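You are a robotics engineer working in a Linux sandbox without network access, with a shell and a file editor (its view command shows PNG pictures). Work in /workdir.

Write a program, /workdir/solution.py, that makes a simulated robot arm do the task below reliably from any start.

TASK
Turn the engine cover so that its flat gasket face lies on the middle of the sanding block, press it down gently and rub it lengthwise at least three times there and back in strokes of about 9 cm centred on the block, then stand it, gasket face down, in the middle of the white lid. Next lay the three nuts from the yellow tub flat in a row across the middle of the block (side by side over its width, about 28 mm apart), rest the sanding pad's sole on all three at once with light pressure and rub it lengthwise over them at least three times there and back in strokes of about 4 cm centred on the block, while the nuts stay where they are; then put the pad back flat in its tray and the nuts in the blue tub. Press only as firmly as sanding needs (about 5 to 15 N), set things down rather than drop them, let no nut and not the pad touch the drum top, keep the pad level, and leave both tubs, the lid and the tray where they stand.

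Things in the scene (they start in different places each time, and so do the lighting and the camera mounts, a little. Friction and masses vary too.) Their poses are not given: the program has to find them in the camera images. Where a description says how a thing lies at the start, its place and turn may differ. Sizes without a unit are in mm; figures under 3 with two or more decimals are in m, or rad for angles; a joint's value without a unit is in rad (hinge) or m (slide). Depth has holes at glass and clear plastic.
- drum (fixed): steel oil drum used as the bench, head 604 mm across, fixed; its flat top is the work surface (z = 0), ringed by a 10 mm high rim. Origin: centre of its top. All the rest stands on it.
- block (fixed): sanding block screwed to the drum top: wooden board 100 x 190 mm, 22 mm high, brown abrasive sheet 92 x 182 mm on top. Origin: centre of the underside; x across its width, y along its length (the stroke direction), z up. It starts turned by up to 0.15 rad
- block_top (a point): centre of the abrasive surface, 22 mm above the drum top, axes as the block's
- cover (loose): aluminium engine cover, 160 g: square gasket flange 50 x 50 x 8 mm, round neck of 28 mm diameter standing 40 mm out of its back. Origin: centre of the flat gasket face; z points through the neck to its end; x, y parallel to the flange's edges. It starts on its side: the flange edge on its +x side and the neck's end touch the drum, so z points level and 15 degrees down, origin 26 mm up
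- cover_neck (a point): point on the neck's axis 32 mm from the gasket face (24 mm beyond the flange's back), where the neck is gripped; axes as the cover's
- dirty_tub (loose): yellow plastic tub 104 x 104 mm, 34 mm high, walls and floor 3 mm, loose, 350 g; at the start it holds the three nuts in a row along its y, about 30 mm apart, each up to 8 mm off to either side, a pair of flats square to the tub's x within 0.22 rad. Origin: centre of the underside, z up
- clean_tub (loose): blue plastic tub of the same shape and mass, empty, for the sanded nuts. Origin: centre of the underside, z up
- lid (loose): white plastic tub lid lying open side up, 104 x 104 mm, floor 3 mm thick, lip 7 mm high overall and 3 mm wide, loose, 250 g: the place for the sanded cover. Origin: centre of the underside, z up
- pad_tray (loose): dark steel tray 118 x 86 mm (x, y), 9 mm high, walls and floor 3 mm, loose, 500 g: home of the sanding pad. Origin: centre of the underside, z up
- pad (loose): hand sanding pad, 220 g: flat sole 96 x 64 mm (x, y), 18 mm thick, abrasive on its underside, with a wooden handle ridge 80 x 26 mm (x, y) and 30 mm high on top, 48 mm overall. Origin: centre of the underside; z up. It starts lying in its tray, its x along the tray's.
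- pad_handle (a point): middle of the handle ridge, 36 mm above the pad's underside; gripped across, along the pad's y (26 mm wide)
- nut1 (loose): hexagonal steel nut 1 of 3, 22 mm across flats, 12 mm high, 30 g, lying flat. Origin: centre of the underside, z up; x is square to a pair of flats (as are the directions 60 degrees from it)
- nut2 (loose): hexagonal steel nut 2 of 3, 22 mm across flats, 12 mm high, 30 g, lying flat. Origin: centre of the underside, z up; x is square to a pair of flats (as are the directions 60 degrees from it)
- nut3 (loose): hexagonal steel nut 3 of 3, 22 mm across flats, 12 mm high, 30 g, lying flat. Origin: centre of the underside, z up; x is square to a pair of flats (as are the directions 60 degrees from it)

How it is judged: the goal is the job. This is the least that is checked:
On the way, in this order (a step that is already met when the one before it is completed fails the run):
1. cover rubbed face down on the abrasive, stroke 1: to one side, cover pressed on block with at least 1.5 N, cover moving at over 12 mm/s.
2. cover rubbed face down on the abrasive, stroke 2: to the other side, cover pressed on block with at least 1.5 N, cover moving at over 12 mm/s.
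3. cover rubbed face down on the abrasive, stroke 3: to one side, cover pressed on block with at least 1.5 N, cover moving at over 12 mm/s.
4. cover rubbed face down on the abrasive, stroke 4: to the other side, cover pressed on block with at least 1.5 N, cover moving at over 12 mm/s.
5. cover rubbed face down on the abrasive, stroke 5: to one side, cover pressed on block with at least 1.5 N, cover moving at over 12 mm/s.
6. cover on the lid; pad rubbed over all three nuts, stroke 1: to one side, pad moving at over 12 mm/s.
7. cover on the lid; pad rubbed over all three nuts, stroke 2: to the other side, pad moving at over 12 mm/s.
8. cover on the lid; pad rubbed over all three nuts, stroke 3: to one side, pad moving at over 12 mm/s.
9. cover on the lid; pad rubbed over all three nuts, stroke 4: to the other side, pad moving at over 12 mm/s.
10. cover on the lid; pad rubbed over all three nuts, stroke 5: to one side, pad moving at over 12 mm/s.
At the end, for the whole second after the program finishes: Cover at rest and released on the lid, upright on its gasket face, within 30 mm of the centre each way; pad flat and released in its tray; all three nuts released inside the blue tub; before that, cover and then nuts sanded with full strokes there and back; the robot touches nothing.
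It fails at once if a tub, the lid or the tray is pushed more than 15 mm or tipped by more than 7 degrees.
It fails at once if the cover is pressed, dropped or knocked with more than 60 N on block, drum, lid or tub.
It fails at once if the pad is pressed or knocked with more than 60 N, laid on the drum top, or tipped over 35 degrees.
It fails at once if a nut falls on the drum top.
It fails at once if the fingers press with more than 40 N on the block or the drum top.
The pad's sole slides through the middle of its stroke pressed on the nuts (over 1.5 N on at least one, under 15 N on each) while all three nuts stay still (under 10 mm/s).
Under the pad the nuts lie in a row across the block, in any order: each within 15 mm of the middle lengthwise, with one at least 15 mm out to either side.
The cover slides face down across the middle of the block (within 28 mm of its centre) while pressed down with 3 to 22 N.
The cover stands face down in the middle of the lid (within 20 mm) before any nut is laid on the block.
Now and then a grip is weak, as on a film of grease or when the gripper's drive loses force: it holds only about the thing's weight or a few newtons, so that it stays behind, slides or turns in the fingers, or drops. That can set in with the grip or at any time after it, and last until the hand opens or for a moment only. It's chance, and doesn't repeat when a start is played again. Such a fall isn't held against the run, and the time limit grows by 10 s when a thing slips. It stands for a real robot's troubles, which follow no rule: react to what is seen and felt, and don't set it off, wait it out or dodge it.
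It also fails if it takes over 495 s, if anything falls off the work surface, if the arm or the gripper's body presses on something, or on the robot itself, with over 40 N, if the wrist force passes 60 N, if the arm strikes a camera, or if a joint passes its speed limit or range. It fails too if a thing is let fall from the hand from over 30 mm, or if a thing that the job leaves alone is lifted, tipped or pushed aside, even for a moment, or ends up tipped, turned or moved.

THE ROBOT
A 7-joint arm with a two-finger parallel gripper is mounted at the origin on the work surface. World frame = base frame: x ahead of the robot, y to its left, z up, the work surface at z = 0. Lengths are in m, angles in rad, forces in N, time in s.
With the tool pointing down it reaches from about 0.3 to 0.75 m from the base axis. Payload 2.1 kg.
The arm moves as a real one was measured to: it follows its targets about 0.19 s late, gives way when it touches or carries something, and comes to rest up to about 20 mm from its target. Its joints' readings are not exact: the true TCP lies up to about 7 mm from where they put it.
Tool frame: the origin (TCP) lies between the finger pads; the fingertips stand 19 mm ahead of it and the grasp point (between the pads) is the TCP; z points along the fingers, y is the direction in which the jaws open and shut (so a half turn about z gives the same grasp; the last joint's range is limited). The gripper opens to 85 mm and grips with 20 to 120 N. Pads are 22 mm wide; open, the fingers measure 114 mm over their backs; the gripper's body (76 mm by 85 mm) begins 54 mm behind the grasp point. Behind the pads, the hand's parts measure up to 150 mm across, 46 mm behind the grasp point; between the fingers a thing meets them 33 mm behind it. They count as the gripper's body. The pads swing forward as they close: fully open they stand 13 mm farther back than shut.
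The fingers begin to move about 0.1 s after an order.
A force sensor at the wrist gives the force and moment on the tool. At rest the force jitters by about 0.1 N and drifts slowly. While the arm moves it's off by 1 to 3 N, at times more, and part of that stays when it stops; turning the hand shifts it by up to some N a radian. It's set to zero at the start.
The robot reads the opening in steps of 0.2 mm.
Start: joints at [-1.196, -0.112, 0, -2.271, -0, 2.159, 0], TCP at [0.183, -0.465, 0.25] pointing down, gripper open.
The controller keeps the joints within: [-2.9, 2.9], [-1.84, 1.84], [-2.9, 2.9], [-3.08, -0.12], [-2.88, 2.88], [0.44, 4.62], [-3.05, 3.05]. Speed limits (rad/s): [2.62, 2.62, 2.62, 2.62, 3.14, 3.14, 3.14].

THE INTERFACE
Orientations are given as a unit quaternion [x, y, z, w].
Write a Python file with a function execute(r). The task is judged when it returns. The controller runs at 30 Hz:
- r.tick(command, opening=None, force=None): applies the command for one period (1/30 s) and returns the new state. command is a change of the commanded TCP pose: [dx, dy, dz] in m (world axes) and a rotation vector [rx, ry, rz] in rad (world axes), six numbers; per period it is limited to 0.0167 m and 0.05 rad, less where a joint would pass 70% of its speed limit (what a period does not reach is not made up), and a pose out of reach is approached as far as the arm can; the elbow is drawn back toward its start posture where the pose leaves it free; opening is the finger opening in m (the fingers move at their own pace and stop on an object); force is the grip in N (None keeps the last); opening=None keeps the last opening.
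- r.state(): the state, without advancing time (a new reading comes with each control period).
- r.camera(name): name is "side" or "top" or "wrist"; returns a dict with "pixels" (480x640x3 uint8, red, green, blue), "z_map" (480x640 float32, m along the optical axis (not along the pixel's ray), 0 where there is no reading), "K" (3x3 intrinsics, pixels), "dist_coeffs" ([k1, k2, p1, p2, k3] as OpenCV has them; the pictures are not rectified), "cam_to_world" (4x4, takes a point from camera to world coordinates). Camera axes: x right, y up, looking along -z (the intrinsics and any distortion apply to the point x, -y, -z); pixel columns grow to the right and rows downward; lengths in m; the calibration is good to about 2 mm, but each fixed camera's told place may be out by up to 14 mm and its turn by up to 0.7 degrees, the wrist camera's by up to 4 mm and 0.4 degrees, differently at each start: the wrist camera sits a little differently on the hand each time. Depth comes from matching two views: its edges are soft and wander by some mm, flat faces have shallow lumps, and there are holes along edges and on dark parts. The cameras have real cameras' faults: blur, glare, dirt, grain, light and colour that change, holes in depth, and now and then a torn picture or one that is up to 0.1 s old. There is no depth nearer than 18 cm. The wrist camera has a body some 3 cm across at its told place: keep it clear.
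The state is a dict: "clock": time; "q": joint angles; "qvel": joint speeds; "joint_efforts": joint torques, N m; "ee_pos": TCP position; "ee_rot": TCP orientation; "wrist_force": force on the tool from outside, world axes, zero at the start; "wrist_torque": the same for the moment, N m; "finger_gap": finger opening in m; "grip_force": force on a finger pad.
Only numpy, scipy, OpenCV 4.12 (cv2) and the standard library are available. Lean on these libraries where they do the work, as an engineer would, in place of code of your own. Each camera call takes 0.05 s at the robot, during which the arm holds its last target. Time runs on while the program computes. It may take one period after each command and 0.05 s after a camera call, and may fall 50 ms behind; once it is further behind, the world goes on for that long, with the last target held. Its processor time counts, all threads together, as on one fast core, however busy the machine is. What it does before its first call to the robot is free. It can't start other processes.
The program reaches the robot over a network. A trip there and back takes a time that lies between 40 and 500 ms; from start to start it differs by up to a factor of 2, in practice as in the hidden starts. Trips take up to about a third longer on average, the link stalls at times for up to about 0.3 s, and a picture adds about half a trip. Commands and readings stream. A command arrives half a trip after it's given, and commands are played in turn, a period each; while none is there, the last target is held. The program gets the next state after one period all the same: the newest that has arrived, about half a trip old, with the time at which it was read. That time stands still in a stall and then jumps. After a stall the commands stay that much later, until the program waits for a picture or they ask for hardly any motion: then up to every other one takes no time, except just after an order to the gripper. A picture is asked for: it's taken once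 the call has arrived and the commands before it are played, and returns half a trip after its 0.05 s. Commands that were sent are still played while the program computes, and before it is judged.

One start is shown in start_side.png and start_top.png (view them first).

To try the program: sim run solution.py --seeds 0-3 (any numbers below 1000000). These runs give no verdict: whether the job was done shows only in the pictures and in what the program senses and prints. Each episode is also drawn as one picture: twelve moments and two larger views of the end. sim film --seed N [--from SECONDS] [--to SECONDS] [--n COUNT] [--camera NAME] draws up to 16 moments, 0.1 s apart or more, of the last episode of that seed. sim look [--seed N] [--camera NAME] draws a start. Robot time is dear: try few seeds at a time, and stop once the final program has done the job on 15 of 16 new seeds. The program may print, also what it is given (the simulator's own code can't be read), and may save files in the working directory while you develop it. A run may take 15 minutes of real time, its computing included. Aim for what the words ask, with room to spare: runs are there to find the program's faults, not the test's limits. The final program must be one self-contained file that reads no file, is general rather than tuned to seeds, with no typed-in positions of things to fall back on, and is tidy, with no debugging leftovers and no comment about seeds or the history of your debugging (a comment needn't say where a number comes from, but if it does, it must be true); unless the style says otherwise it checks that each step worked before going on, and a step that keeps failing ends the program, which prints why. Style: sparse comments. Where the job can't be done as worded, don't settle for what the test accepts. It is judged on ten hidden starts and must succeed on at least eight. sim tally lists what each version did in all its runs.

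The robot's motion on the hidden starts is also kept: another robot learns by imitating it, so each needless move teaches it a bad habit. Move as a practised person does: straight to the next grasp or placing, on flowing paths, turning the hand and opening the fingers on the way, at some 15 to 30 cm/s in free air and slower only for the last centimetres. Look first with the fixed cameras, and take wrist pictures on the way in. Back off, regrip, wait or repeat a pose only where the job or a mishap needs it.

View /workdir/start_side.png

View /workdir/start_top.png

```bash
cd /workdir; ls -la; sim --help; sim run --help; sim film --help; sim look --help; nproc; python3 -c "import cv2,scipy,numpy;print(cv2.__version__,scipy.__version__,numpy.__version__)"; pip list 2>/dev/null
```

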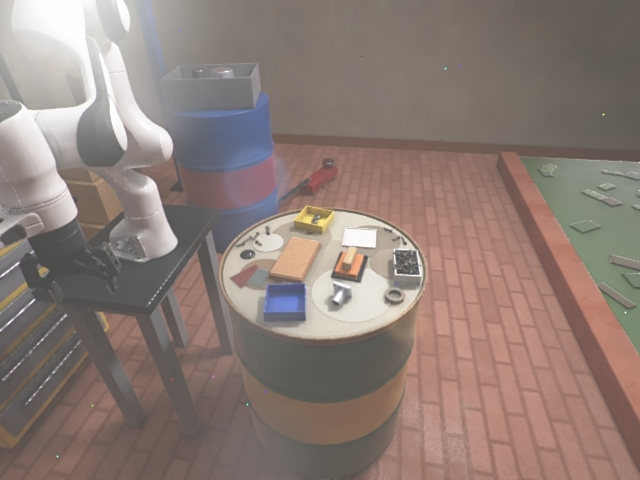

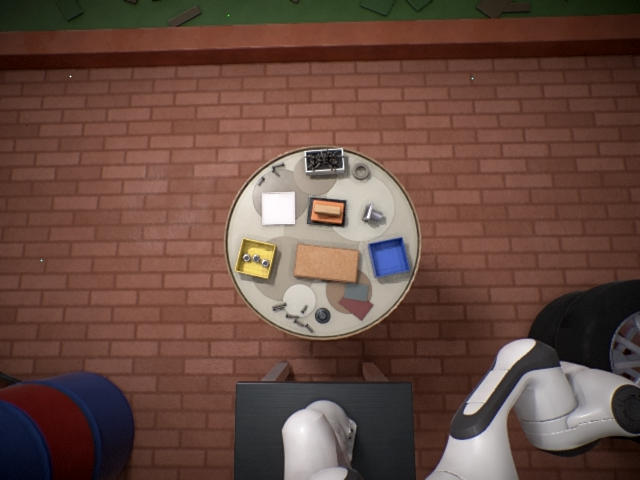

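```text
total 704
drwxr-xr-x  3 agent agent   4096 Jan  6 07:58 .
drwxr-xr-x 23 root  root    4096 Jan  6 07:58 ..
drwxr-xr-x  2 agent agent   4096 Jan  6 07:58 pics
-rw-r--r--  1 agent agent 309640 Jan  1  1970 start_side.png
-rw-r--r--  1 agent agent 393605 Jan  1  1970 start_top.png
usage: sim [-h] {run,look,film,tally} ...

positional arguments:
  {run,look,film,tally}

options:
  -h, --help            show this help message and exit
usage: sim run [-h] [--seeds SEEDS] [--film] program

positional arguments:
  program

options:
  -h, --help     show this help message and exit
  --seeds SEEDS
  --film
usage: sim film [-h] [--seed SEED] [--from START] [--to STOP] [--n N]
                [--camera CAMERA]

options:
  -h, --help       show this help message and exit
  --seed SEED
  --from START
  --to STOP
  --n N
  --camera CAMERA
usage: sim look [-h] [--seed SEED] [--camera CAMERA]

options:
  -h, --help       show this help message and exit
  --seed SEED
  --camera CAMERA
4
4.12.0 1.16.1 2.3.5
```

```bash
cd /workdir; for s in 1 2 3; do sim look --seed $s --camera top; done; sim look --seed 1 --camera wrist; sim look --seed 1; ls pics; sim tally
```

```text
picture: /workdir/pics/look_1.png
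picture: /workdir/pics/look_2.png
picture: /workdir/pics/look_3.png
picture: /workdir/pics/look_4.png
picture: /workdir/pics/look_5.png
look_1.png
look_2.png
look_3.png
look_4.png
look_5.png
no runs yet
```

```bash
cd /workdir; python3 -c "
import cv2,numpy as np
ims=[cv2.imread(f'pics/look_{i}.png') for i in range(1,6)]
print([i.shape for i in ims])
cv2.imwrite('m.png',np.vstack([np.hstack([cv2.resize(i,(640,480)) for i in ims[:2]]),np.hstack([cv2.resize(i,(640,480)) for i in ims[2:4]])]))
"
cat > grab.py <<'E'
import numpy as np, pickle, time
def execute(r):
    s=r.state(); print(s)
    out={'s':s}
    for n in ['top','side','wrist','top','side']:
        c=r.camera(n); out.setdefault(n,[]).append(c)
        print(n,r.state()['clock'],c.keys(),c['K'],c['dist_coeffs'],c['cam_to_world'])
    for i in range(10):
        print(r.tick([0]*6)['clock'])
    pickle.dump(out,open('g_%d.pkl'%int(time.time()*10),'wb'))
E
sim run grab.py --seeds 1-1; ls
```

View /workdir/m.png

```text
[(480, 640, 3), (480, 640, 3), (480, 640, 3), (480, 640, 3), (480, 640, 3)]
seed 1: ran (5.75 s)
  peaks (forces smoothed over 0.04 s; joint_speed as a share of its limit): {'wrist_N': 0.05, 'joint_speed': 0.0}
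  printed:
    {'clock': 0.0, 'q': array([-1.19599898e+00, -1.06144665e-01,  1.13003342e-06, -2.27003715e+00,
            1.52163565e-06,  2.15931012e+00, -2.52040025e-06]), 'qvel': array([-0.0009032 ,  0.00016719,  0.00104357,  0.00134958,  0.00087415,
            0.00061912,  0.00050862]), 'joint_efforts': array([-2.85526095e-02, -2.76442708e+01, -7.66702102e-02,  2.32869434e+01,
            6.88633207e-01,  2.56100330e+00, -1.75184363e-02]), 'ee_pos': array([ 0.1830018 , -0.46518658,  0.24794217]), 'ee_rot': array([ 0.82646215, -0.56298762, -0.00189325, -0.00129038]), 'wrist_force': array([0., 0., 0.]), 'wrist_torque': array([ 0.00274804, -0.0062874 ,  0.00186019]), 'grip_force': 0.0, 'finger_gap': 0.08534}
    top 0.525 dict_keys(['pixels', 'z_map', 'K', 'dist_coeffs', 'cam_to_world']) [[393.54   0.   316.42]
     [  0.   393.06 242.01]
     [  0.     0.     1.  ]] [-0.05248  0.06424  0.00052  0.00041 -0.0226 ] [[-0.01952722  0.98056662 -0.19521215  0.32032917]
     [-0.99975974 -0.02109503 -0.00595537  0.00623752]
     [-0.00995764  0.19504896  0.98074296  1.19449602]
     [ 0.          0.          0.          1.        ]]
    side 1.1583 dict_keys(['pixels', 'z_map', 'K', 'dist_coeffs', 'cam_to_world']) [[391.81   0.   319.48]
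     [  0.   391.29 238.18]
     [  0.     0.     1.  ]] [-0.05131  0.06301 -0.00028  0.00131 -0.0217 ] [[ 0.98471759 -0.08367124  0.15274289  0.73299503]
     [ 0.17224639  0.59750634 -0.78314581 -0.89597639]
     [-0.02573807  0.79748687  0.60278707  0.7393762 ]
     [ 0.          0.          0.          1.        ]]
    wrist 2.0833 dict_keys(['pixels', 'z_map', 'K', 'dist_coeffs', 'cam_to_world']) [[391.39   0.   319.61]
     [  0.   390.83 235.37]
     [  0.     0.     1.  ]] [-5.494e-02  6.203e-02  2.200e-04 -4.000e-05 -2.105e-02] [[ 9.30806334e-01 -3.46639494e-01 -1.15933728e-01  1.73870814e-01]
     [ 3.65512090e-01  8.82141543e-01  2.97030655e-01 -3.77841654e-01]
     [-6.92598673e-04 -3.18853195e-01  9.47803862e-01  3.71429879e-01]
     [ 0.00000000e+00  0.00000000e+00  0.00000000e+00  1.00000000e+00]]
    top 2.8333 dict_keys(['pixels', 'z_map', 'K', 'dist_coeffs', 'cam_to_world']) [[393.54   0.   316.42]
     [  0.   393.06 242.01]
     [  0.     0.     1.  ]] [-0.05248  0.06424  0.00052  0.00041 -0.0226 ] [[-0.01952722  0.98056662 -0.19521215  0.32032917]
     [-0.99975974 -0.02109503 -0.00595537  0.00623752]
     [-0.00995764  0.19504896  0.98074296  1.19449602]
     [ 0.          0.          0.          1.        ]]
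    side 3.625 dict_keys(['pixels', 'z_map', 'K', 'dist_coeffs', 'cam_to_world']) [[391.81   0.   319.48]
     [  0.   391.29 238.18]
     [  0.     0.     1.  ]] [-0.05131  0.06301 -0.00028  0.00131 -0.0217 ] [[ 0.98471759 -0.08367124  0.15274289  0.73299503]
     [ 0.17224639  0.59750634 -0.78314581 -0.89597639]
     [-0.02573807  0.79748687  0.60278707  0.7393762 ]
     [ 0.          0.          0.          1.        ]]
    3.6583
    3.6667
    3.6833
    3.7167
    3.75
    3.7833
    3.8167
    3.925
    3.9583
    3.975
seed 1 drawn, picture: /workdir/pics/film_1_1.png
1 run
g_17992224200.pkl
grab.py
m.png
pics
start_side.png
start_top.png
```

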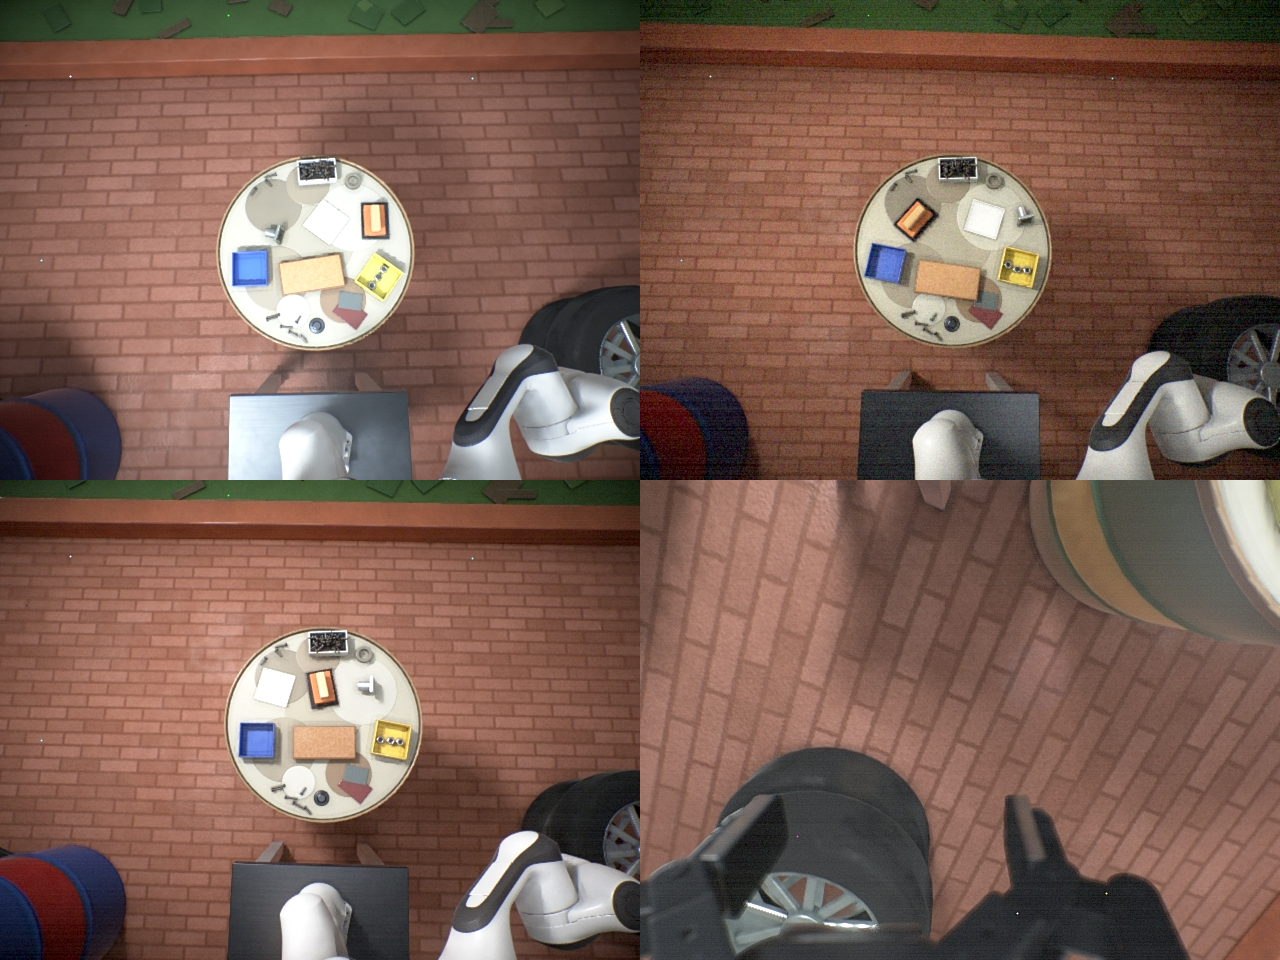

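```bash
cd /workdir; mkdir -p d; mv g_*.pkl d/g1.pkl; cat > v.py <<'E'
import pickle,cv2,numpy as np
def cloud(c):
    K=c['K'];u,v=np.meshgrid(np.arange(640.),np.arange(480.))
    n=cv2.undistortPoints(np.stack([u,v],-1).reshape(-1,1,2),K,np.array(c['dist_coeffs'])).reshape(480,640,2)
    z=c['z_map'];P=np.stack([n[...,0]*z,-n[...,1]*z,-z],-1);T=c['cam_to_world']
    W=P@T[:3,:3].T+T[:3,3];W[z==0]=np.nan;return W
def hv(z,lo=-.015,hi=.055):
    im=cv2.applyColorMap(np.clip((np.nan_to_num(z)-lo)/(hi-lo)*255,0,255).astype(np.uint8),cv2.COLORMAP_TURBO);im[np.isnan(z)]=0;return im
if __name__=='__main__':
    d=pickle.load(open('d/g1.pkl','rb'))
    rows=[]
    for n,(x,y) in [('top',(205,140)),('side',(215,170))]:
        r=[d[n][0]['pixels'][...,::-1]]+[hv(cloud(c)[...,2]) for c in d[n]]
        rows.append(np.hstack([cv2.resize(i[y:y+220,x:x+220],None,fx=3,fy=3,interpolation=cv2.INTER_NEAREST) for i in r]))
    cv2.imwrite('m.png',np.vstack(rows))
    from scipy.spatial.transform import Rotation as R
    s=d['s'];T=np.eye(4);T[:3,:3]=R.from_quat(s['ee_rot']).as_matrix();T[:3,3]=s['ee_pos']
    print(T,np.linalg.inv(T)@d['wrist'][0]['cam_to_world'])
E
python3 v.py
```

View /workdir/m.png

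View /workdir/pics/film_1_1.png

```text
[[ 3.66082717e-01 -9.30580805e-01 -1.67646084e-03  1.83001804e-01]
 [-9.30571033e-01 -3.66086555e-01  4.26466319e-03 -4.65186585e-01]
 [-4.58234348e-03 -1.15358920e-06 -9.99989501e-01  2.47942165e-01]
 [ 0.00000000e+00  0.00000000e+00  0.00000000e+00  1.00000000e+00]] [[ 6.20322031e-04 -9.46332999e-01 -3.23192621e-01 -8.51892236e-02]
 [-9.99999569e-01 -3.63731823e-04 -8.54321290e-04 -2.34788234e-02]
 [ 6.90916987e-04  3.23193011e-01 -9.46332817e-01 -1.23098613e-01]
 [ 0.00000000e+00  0.00000000e+00  0.00000000e+00  1.00000000e+00]]
```

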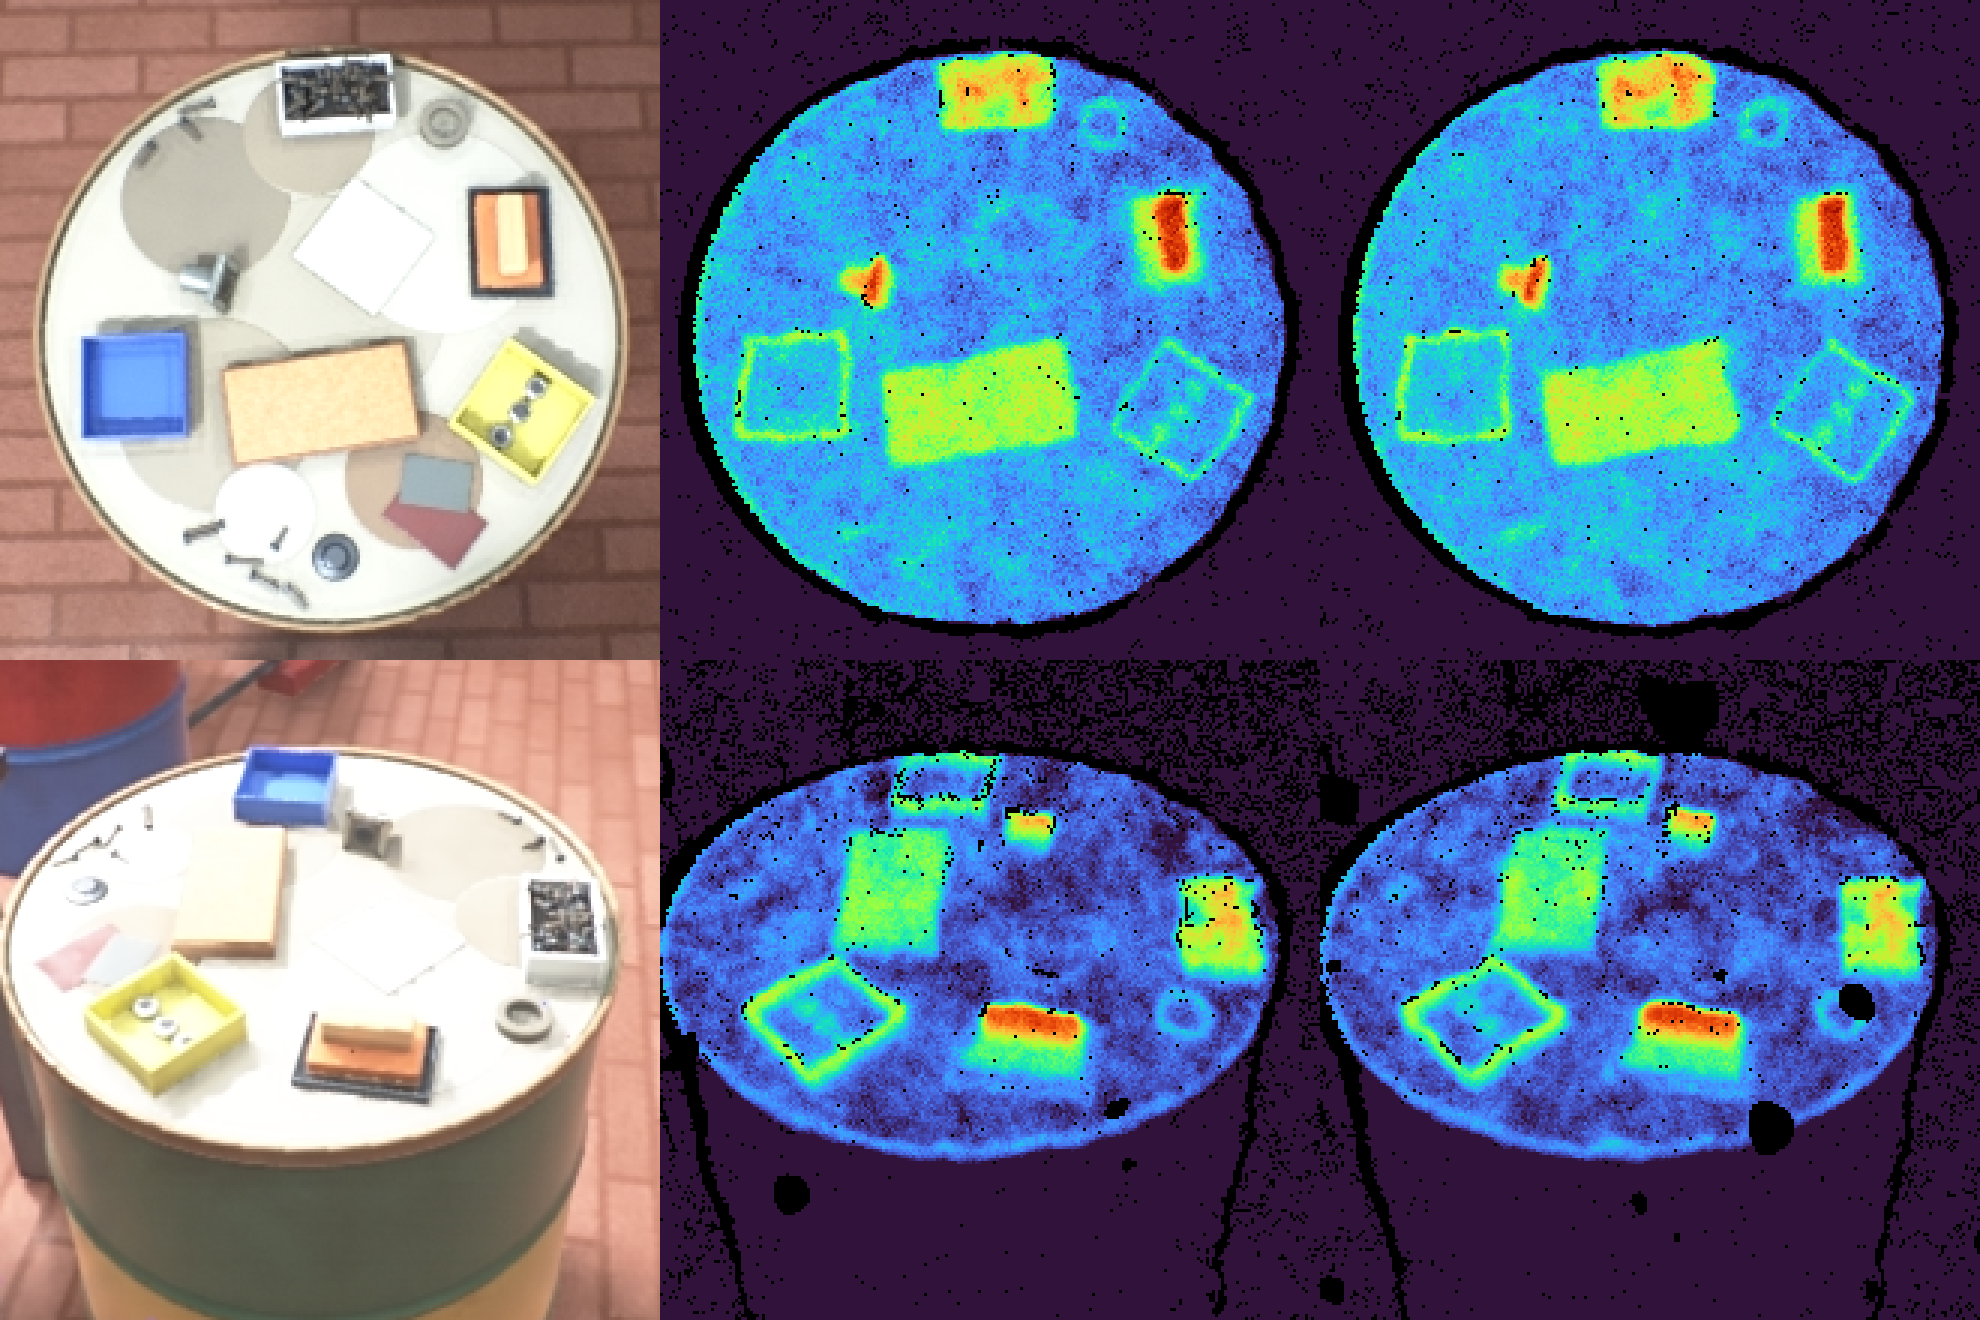

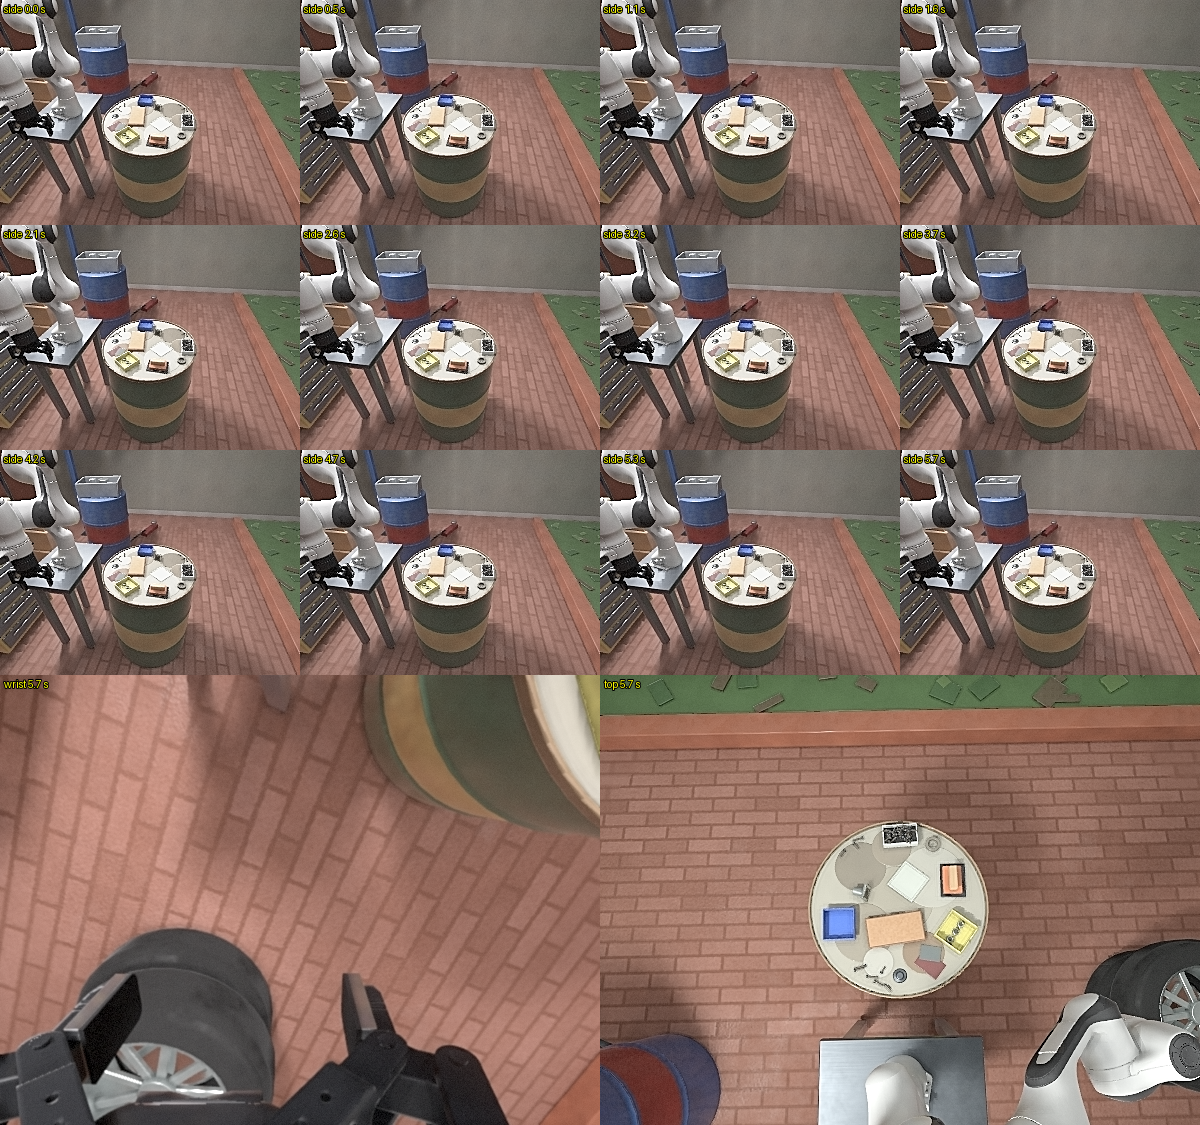

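```bash
cd /workdir; for s in $(seq 4 27); do sim look --seed $s --camera top; done | tail -1; python3 -c "
import cv2,numpy as np
ims=[cv2.resize(cv2.imread(f'pics/look_{i}.png')[130:370,200:440],None,fx=1.4,fy=1.4,interpolation=cv2.INTER_CUBIC) for i in range(6,30)]
cv2.imwrite('m.png',np.vstack([np.hstack(ims[i:i+6]) for i in range(0,24,6)]))
"
```

View /workdir/m.png

```text
picture: /workdir/pics/look_29.png
```

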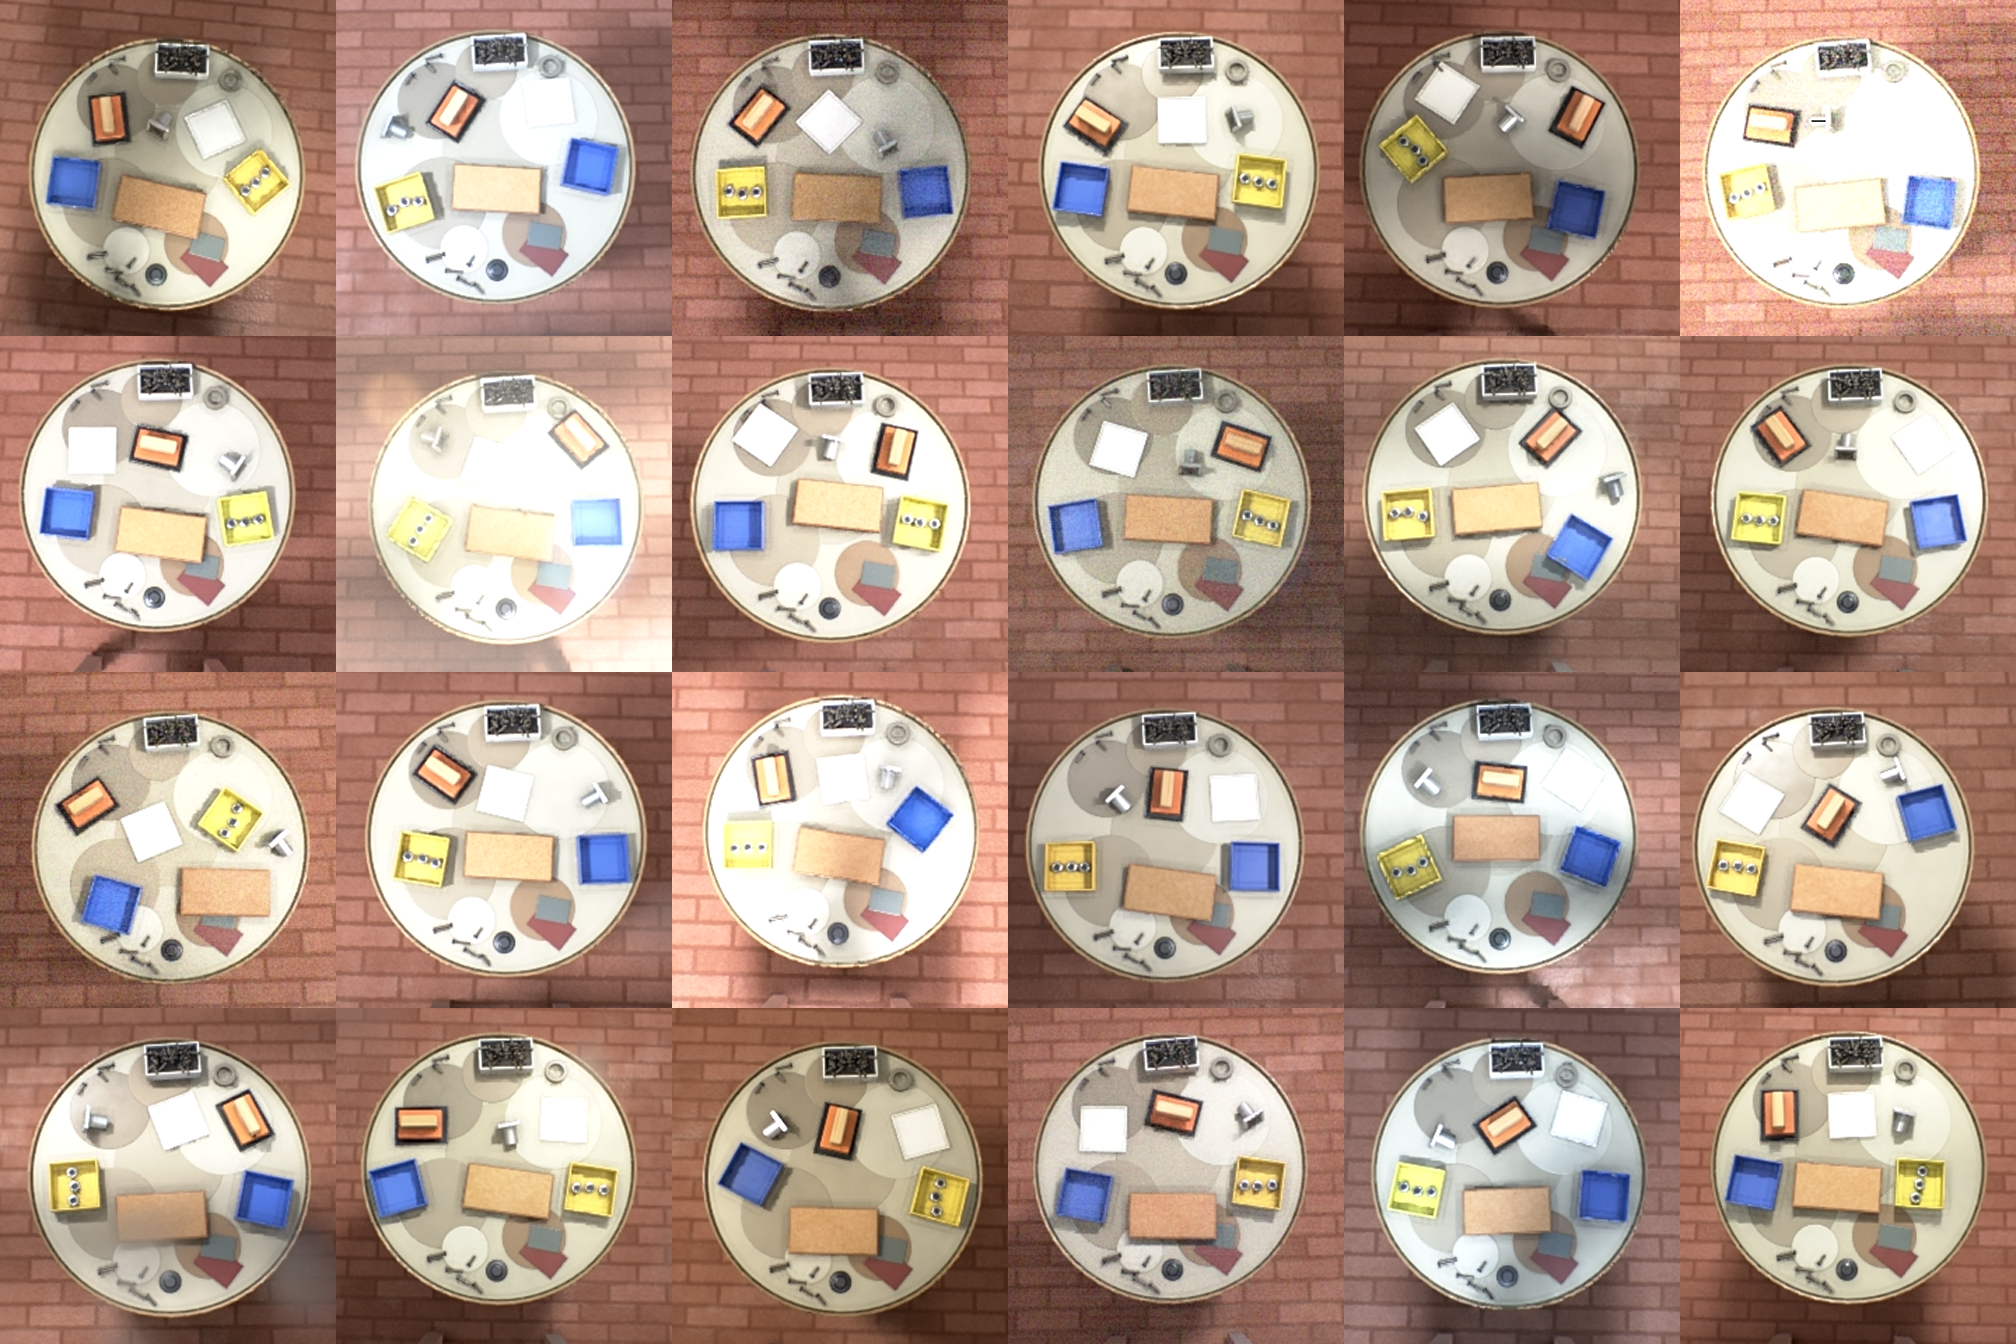

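```bash
cd /workdir; python3 -c "
from v import *
d=pickle.load(open('d/g1.pkl','rb'));W=cloud(d['top'][0])
for n,(u,v) in dict(block=(320,400),cover=(212,283),lid=(363,247),pad=(512,240),yel=(520,412),blue=(135,385)).items():
    print(n,np.nanmedian(W[140+v//3-1:140+v//3+2,205+u//3-1:205+u//3+2].reshape(-1,3),0).round(3))
"
cat > ex1.py <<'E'
import numpy as np, pickle
from scipy.spatial.transform import Rotation as R
def execute(r):
    s=r.state(); L=[]; pics=[]
    C={'p':s['ee_pos'].copy(),'R':R.from_quat(s['ee_rot']),'s':s}
    def tick(p,Q,o=None):
        s=r.tick(np.r_[p-C['p'],(Q*C['R'].inv()).as_rotvec()],o);C.update(p=p,R=Q,s=s);L.append((p.copy(),Q.as_quat(),s,C.get('tag')))
    def move(p,Q,T,o=None):
        p0,R0=C['p'],C['R'];w=(Q*R0.inv()).as_rotvec();n=int(T*30);p=np.array(p)
        for i in range(1,n+1):
            u=i/n;u=u*u*(3-2*u);tick(p0+(p-p0)*u,R.from_rotvec(w*u)*R0,o)
    def hold(T):
        for i in range(int(T*30)):tick(C['p'],C['R'])
    def pic():
        c=r.camera('wrist');c['s']=r.state();c['i']=len(L);pics.append(c)
    D=lambda y:R.from_euler('z',y)*R.from_euler('x',np.pi)
    hold(.5)
    move([.56,0,.25],D(0),3);pic();hold(1.5);pic()
    move([.58,.13,.12],D(0),1.5);hold(1.2);pic()
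    move([.6,-.03,.12],D(0),1.2);hold(1.2);pic()
    move([.6,-.18,.14],D(0),1.2,.05);hold(1.2);pic()
    move([.46,-.19,.10],D(-.6),1.5,.04);hold(1.2);pic()
    move([.46,0.02,.12],D(0),1.5,0.0);hold(1.2);pic()
    for ax in range(3):
        for sg in (1,-1,-1,1):
            p=C['p'].copy();p[ax]+=sg*.012;move(p,C['R'],1.2)
    move([.46,0.02,.07],D(0),1);hold(1)
    f0=C['s']['wrist_force'][2]
    while C['s']['wrist_force'][2]-f0<10 and C['p'][2]>-.02:
        tick(C['p']-[0,0,.0004],C['R'])
    hold(1)
    for y in (.06,-.02,.06,.02): move([.46,y,C['p'][2]],D(0),1.3)
    hold(.5)
    move([.46,.02,.08],D(0),3);hold(1)
    pickle.dump((L,pics),open('d/ex1.pkl','wb'))
E
```

```text
block [0.46  0.032 0.018]
cover [0.576 0.137 0.046]
lid [ 0.622 -0.018 -0.003]
pad [ 0.612 -0.164  0.045]
yel [ 0.444 -0.17   0.01 ]
blue [ 0.481  0.219 -0.001]
```

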